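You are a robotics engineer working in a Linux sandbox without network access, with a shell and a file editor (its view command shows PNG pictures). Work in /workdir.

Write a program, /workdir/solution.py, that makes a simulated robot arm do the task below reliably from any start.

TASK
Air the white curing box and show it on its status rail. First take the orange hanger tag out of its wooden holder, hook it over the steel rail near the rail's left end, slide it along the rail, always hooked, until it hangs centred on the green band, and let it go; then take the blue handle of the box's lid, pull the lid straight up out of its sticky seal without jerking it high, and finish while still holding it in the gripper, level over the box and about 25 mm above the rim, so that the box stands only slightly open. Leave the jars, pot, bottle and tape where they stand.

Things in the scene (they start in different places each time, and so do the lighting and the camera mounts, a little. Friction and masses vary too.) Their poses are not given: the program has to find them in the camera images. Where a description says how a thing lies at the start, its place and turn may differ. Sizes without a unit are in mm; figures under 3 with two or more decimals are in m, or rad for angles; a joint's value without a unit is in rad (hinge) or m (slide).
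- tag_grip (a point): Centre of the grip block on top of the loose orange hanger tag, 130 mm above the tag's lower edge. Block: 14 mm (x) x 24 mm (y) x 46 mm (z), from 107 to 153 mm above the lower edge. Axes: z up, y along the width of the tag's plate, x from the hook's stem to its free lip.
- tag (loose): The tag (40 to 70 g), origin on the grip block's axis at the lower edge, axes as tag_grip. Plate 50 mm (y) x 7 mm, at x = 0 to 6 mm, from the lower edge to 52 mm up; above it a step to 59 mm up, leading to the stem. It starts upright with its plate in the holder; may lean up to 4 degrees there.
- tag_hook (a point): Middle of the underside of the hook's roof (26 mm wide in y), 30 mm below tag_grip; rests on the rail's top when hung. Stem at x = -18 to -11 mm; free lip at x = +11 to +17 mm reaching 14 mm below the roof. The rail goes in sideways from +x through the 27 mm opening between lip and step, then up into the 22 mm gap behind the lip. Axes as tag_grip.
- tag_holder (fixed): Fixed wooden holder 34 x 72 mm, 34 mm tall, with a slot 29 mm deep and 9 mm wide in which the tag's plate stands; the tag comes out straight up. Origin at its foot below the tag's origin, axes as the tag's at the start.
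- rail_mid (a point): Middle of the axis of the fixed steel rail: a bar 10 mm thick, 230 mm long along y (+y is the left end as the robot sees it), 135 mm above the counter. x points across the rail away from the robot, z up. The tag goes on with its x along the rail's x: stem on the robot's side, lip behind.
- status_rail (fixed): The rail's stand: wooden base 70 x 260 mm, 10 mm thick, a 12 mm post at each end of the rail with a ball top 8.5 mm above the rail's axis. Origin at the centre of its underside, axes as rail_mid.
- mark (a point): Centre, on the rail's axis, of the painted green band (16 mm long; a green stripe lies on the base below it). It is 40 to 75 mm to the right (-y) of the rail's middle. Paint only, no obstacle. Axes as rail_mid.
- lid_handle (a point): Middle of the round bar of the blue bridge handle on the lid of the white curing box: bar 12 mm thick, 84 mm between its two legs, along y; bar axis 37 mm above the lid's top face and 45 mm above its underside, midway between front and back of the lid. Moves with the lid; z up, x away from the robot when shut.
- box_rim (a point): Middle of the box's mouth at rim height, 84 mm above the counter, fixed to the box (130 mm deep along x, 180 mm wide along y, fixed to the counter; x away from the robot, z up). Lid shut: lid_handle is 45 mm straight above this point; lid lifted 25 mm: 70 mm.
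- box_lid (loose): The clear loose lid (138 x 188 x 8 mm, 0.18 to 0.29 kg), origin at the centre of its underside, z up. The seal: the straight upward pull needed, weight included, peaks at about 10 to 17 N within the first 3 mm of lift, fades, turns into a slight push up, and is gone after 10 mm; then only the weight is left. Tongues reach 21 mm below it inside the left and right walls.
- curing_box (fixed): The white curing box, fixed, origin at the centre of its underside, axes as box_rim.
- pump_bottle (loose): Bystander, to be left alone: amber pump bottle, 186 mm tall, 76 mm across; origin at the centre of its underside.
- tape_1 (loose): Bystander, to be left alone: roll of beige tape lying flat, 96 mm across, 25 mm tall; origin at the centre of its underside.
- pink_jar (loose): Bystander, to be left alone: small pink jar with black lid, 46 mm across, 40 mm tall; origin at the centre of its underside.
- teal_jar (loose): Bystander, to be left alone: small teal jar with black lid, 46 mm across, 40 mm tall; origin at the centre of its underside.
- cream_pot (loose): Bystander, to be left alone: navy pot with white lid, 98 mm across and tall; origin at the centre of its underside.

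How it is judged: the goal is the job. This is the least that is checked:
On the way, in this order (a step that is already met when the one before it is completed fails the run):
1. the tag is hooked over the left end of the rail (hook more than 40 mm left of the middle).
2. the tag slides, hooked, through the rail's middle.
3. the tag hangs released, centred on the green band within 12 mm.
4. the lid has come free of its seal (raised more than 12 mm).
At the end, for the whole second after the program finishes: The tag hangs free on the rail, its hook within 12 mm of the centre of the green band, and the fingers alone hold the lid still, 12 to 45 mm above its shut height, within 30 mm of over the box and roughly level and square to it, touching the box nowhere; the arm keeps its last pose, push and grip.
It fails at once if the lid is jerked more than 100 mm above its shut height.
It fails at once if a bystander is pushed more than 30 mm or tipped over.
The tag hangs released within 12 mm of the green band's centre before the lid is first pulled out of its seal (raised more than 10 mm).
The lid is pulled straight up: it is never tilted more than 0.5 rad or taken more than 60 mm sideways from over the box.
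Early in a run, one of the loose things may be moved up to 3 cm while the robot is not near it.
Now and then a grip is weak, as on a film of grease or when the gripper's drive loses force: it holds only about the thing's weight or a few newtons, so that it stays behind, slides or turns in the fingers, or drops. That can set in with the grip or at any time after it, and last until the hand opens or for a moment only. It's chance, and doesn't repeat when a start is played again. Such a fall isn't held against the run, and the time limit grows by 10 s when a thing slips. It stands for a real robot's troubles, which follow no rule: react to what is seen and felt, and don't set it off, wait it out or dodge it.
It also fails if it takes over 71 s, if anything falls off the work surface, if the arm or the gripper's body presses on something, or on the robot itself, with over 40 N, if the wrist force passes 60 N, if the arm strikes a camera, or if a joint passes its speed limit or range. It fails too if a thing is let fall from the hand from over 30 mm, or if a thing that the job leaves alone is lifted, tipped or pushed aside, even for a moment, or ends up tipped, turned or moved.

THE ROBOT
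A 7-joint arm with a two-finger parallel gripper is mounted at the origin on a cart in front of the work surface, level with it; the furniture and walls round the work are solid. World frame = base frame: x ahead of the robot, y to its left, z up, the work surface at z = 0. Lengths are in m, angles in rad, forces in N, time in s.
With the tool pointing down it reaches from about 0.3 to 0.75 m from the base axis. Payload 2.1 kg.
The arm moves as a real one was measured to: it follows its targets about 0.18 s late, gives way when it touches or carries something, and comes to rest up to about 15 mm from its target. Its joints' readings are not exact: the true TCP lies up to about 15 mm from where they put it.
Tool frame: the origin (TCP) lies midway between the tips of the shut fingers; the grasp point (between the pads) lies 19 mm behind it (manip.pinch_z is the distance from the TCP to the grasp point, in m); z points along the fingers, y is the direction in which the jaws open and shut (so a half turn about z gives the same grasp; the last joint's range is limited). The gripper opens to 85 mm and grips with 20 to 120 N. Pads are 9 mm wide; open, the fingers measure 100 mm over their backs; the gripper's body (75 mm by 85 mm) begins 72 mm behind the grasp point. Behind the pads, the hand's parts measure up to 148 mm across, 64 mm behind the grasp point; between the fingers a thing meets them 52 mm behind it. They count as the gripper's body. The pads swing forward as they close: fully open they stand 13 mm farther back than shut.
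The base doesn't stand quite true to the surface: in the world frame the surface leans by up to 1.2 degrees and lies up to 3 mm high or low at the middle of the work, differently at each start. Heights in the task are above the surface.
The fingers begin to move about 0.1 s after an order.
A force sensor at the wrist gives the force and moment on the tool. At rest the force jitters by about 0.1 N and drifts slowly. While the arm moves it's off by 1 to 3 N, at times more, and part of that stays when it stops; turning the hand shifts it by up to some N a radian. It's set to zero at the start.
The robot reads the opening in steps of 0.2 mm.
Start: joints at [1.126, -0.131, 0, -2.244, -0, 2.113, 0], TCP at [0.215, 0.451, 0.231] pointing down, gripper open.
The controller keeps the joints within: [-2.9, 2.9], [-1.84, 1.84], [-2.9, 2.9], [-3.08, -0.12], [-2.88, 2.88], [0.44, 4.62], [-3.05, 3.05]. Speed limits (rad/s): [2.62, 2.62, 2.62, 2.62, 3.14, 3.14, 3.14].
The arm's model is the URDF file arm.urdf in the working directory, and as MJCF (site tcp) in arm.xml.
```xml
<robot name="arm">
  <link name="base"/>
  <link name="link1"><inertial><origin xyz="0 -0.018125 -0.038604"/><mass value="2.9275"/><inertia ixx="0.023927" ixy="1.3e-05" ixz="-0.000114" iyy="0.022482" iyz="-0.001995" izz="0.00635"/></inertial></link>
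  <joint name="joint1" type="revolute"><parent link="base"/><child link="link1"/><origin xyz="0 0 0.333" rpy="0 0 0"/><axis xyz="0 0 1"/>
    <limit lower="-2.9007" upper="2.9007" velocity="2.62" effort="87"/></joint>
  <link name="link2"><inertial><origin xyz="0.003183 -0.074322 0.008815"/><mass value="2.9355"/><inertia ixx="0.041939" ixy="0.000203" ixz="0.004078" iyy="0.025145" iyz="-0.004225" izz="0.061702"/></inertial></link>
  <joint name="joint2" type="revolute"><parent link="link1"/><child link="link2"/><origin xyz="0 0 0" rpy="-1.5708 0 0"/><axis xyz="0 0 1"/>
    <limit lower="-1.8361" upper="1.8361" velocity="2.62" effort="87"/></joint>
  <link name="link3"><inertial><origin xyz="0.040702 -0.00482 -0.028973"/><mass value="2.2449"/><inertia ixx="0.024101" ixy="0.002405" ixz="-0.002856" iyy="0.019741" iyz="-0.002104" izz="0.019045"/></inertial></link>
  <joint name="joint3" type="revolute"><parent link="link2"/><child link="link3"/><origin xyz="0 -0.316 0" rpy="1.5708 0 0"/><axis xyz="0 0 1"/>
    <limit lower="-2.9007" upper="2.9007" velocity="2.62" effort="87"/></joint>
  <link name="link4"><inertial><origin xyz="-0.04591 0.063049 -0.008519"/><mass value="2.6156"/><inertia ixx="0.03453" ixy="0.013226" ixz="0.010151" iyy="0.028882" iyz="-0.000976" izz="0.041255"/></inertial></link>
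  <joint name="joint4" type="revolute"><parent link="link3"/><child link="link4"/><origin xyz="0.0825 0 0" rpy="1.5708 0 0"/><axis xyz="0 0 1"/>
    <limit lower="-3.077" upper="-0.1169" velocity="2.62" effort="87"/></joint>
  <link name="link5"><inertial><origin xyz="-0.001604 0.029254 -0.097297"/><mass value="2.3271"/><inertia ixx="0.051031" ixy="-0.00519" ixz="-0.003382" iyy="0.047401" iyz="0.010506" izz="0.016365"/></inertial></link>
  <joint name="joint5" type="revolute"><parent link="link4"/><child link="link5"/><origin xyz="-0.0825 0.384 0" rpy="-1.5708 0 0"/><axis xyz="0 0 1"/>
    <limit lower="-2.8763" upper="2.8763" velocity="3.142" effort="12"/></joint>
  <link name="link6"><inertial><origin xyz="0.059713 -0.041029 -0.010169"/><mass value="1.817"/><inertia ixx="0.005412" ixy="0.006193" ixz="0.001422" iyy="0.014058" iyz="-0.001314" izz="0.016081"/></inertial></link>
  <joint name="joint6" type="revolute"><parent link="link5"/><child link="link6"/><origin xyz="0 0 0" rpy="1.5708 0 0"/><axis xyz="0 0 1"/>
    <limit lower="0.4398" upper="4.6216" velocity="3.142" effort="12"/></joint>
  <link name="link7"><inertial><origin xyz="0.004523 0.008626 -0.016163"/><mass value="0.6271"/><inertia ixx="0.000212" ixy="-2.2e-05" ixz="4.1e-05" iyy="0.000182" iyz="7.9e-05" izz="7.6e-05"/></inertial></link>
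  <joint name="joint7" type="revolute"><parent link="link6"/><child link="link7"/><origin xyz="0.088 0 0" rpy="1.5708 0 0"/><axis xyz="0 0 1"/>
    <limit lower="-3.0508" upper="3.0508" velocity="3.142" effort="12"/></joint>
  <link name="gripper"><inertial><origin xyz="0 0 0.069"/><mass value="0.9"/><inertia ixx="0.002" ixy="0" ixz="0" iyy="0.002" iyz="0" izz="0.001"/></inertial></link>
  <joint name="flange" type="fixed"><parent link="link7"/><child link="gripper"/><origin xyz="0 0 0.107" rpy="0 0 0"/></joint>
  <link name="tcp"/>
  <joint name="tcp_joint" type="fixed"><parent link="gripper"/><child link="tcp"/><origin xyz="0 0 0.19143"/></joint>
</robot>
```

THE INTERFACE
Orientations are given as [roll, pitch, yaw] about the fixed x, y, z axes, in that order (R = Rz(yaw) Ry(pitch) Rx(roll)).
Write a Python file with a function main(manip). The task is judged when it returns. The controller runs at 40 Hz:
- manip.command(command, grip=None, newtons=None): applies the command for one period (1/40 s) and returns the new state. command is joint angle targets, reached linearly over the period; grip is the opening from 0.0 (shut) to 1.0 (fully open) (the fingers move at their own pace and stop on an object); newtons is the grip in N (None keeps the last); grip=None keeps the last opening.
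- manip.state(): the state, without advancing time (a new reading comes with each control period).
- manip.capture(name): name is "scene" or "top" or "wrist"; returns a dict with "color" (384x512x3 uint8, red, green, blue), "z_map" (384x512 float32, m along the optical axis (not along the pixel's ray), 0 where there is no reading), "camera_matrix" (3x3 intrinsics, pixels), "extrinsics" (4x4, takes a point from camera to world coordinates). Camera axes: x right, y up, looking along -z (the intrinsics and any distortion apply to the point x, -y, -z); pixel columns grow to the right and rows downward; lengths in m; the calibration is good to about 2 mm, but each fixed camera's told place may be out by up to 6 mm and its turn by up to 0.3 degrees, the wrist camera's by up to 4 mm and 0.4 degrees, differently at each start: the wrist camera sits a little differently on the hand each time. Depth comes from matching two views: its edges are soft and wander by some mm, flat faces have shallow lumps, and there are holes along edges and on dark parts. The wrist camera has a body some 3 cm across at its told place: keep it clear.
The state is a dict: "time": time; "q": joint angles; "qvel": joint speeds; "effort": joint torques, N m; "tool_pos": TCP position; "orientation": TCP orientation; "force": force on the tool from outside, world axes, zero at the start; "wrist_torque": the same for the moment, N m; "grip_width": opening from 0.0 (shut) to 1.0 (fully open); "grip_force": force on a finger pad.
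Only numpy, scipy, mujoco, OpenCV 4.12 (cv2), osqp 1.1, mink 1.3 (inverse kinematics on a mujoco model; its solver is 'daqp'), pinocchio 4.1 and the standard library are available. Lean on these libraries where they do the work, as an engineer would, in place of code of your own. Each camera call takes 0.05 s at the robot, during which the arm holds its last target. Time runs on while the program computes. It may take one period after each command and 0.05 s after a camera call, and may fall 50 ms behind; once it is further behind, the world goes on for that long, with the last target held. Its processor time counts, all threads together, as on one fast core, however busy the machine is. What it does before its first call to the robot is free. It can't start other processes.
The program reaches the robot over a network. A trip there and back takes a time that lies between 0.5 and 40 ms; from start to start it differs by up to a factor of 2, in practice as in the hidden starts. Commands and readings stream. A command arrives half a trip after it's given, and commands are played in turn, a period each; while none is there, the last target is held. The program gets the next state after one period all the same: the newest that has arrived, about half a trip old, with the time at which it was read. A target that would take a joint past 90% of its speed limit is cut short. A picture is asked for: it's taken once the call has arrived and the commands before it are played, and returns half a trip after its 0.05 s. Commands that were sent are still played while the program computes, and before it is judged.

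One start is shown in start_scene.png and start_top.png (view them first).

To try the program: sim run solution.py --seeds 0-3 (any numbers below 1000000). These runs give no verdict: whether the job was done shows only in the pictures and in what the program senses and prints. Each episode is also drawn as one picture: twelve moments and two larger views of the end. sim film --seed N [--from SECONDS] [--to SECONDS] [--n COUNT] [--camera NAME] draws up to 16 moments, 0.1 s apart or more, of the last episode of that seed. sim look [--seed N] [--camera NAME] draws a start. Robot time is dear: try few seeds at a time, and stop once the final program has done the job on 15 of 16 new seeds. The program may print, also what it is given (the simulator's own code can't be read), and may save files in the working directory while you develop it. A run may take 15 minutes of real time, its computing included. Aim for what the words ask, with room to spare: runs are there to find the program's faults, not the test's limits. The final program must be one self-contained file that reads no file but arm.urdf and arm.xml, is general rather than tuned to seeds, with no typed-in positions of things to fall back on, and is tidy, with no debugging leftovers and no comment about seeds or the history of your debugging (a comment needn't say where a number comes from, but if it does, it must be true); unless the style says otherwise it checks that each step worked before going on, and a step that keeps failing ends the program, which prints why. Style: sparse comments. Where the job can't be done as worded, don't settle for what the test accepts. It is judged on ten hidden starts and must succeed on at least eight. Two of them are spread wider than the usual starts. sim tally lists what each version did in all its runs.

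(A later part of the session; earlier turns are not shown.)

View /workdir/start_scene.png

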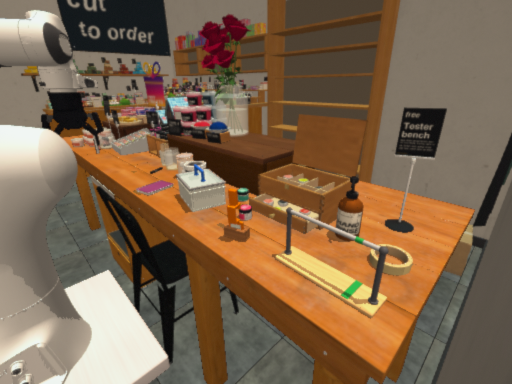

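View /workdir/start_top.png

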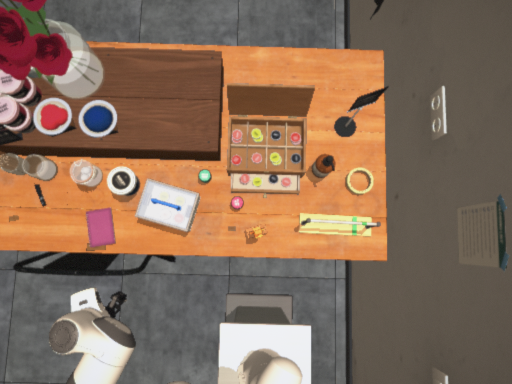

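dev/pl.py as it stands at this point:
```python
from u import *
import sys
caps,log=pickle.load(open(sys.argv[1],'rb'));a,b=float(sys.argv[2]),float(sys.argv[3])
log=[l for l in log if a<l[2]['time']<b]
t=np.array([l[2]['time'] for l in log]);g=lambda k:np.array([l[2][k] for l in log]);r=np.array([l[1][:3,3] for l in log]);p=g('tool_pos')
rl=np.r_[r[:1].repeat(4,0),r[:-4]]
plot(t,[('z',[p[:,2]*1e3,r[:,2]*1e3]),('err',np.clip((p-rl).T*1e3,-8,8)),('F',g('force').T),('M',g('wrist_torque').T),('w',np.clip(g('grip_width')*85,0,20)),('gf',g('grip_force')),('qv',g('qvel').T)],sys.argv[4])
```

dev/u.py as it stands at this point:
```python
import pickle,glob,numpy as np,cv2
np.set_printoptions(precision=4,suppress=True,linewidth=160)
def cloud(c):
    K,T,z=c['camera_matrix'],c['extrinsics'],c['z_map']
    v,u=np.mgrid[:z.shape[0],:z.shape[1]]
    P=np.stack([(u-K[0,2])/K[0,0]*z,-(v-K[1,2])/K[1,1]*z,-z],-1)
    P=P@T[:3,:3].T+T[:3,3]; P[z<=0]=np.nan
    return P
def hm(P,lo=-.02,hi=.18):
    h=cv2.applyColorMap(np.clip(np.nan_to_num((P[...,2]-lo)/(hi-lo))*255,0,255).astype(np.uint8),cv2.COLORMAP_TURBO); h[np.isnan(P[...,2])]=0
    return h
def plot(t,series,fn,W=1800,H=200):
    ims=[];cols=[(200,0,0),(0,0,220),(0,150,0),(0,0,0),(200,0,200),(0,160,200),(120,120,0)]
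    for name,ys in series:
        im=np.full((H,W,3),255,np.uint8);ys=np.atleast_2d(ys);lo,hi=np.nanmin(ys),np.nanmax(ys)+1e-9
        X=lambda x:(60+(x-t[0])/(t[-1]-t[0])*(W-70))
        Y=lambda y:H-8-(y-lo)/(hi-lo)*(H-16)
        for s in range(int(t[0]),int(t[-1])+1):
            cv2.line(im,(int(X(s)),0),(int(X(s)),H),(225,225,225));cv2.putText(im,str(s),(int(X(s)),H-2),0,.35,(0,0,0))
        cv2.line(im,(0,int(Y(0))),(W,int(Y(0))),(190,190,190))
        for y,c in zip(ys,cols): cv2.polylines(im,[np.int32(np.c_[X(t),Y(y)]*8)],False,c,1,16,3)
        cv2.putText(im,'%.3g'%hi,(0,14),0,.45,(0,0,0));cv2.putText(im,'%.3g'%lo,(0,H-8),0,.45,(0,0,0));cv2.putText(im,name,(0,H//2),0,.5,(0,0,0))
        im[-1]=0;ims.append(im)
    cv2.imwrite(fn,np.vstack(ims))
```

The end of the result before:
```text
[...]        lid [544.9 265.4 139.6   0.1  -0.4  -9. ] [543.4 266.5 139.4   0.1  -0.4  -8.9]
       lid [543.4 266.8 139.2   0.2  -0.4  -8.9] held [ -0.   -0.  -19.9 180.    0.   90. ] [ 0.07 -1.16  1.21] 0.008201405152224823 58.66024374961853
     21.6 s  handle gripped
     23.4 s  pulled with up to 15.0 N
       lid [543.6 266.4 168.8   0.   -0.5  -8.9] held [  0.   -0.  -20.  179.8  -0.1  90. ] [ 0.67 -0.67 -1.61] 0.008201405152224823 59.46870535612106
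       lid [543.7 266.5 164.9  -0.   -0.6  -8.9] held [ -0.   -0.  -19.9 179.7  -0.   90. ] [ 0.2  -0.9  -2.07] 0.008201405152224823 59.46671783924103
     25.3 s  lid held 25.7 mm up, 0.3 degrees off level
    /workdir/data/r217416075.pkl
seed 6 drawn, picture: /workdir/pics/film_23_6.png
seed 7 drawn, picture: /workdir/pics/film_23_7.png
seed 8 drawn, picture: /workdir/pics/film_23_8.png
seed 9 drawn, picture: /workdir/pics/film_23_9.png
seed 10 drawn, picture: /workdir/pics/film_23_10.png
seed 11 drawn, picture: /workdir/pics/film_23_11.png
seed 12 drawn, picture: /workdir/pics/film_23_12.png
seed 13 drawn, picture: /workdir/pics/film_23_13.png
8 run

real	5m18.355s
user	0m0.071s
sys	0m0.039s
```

```bash
cd /workdir/dev; sed -n 1,16p o1.txt; python3 pl.py ../data/r217310904.pkl 21 34 t.png;python3 pl.py ../data/r217317326.pkl 6 18 s.png; python3 - <<'E'
from u import *
for f in sorted(glob.glob('../data/r*.pkl')):
    caps,log=pickle.load(open(f,'rb'));g=np.array([l[2]['grip_force'] for l in log]);t=np.array([l[2]['time'] for l in log])
    k=np.r_[True,abs(np.diff(g))>3];print(f[-13:],' '.join('%.2f:%d'%x for x in zip(t[k],g[k])))
E
```

View /workdir/dev/t.png

View /workdir/pics/film_23_11.png

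```text
seed 6: ran (30.67 s, 0.16 s of it while the program computed)
  peaks (forces smoothed over 0.04 s; joint_speed as a share of its limit): {'wrist_N': 14.0, 'joint_speed': 0.55}
  printed:
      3.1 s  rail found, band 46 mm right of its middle
       match [np.float64(0.93), np.float64(0.79)] 1011
       tag [524.2 -30.7  16.4   0.8  -2.3  15.8]
       held [  -0.3   -1.1  -13.7 -178.9    0.    90. ] hook [-13.29 203.35 -35.1 ] rail [ 560.5 -231.2  148.6   -0.6    0.     7. ] [-2.67  0.23 -0.45] 0.012302107728337236 50.32256298237713
      7.1 s  tag gripped
       match [np.float64(0.9), np.float64(0.9)] 3034
       held [  -0.7   -1.3    3.7 -179.1    0.    90. ] hook [-13.6  202.78 -35.05] rail [ 560.9 -231.2  148.6   -0.6    0.     7. ] [-2.63  0.35  0.8 ] 0.0139423887587822 2.586623802781105
      8.3 s  the tag stays behind in its holder
       released [524.2 -31.8  16.5   0.5  -0.6  16.7] [-13.56 201.63 -35.25]
       tag [524.  -31.4  16.5   0.7  -0.5  16.2]
       held [   0.1   -1.3  -14.1 -179.     0.    90. ] hook [-13.1  202.86 -34.85] rail [ 560.4 -231.2  148.5   -0.6    0.     7. ] [-2.35  0.51 -0.58] 0.012302107728337236 50.34591945433931
     11.7 s  tag gripped
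       held [   0.1   -1.4  -14.  -179.1    0.    90. ] hook [-13.5  202.6  -18.43] rail [ 560.8 -231.2  148.6   -0.6    0.     7. ] [-2.76  0.22 -0.64] 0.012302107728337236 50.26312498337461
216720058.pkl 0.16:0 6.52:50
216722816.pkl 0.16:0 6.89:49
216874165.pkl 0.17:0 6.42:50 13.78:0 19.40:16 19.43:78 19.45:88
216887623.pkl 0.17:0 6.82:3 6.84:50 15.13:0 21.30:16 21.32:78 21.35:88
216946386.pkl 0.17:0 6.54:49 6.78:40 6.80:17 6.83:10 14.41:0 20.48:15 20.51:72 20.53:88 20.81:30 20.83:0 25.43:14 25.46:70 25.48:88 25.76:32 25.78:0 30.76:14 30.78:72 30.81:88 31.03:46 31.06:34 31.08:0 36.03:14 36.06:72 36.08:88 36.36:30 36.38:0
216960345.pkl 0.16:0 6.65:5 6.67:50 14.76:0 20.48:15 20.51:72 20.53:88 20.81:30 20.83:0 25.87:15 25.89:74 25.92:88 26.15:28 26.18:14 27.55:0 27.93:10 28.02:0 33.03:14 33.06:75 33.08:88
217269351.pkl 0.17:0 7.32:49 14.66:0 20.98:15 21.00:59
217271685.pkl 0.17:0 7.44:50 15.03:0 21.59:15 21.62:60
217310904.pkl 0.17:0 7.33:51 11.43:23 11.46:11 11.48:6 11.56:54 11.73:57 15.75:13 15.78:0 22.29:56 25.73:50 25.75:21 25.77:15 25.82:60 26.91:64 26.93:59 27.33:26 27.36:0 30.62:57
217317326.pkl 0.17:0 7.02:50 7.25:40 7.28:16 7.30:5 11.61:50 19.12:0 25.57:14 25.59:60
217383528.pkl 0.17:0 7.24:51 15.30:3 15.32:0 22.02:7 22.05:57
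217398404.pkl 0.17:0 7.35:51 15.11:6 15.13:0 22.27:57 25.83:56 25.86:44 25.88:40
217415075.pkl 0.18:0 7.63:21 7.66:49 16.12:32 16.14:0 22.77:34 22.79:58
217416075.pkl 0.18:0 7.23:49 14.96:10 14.98:0 21.49:52 21.52:59
```

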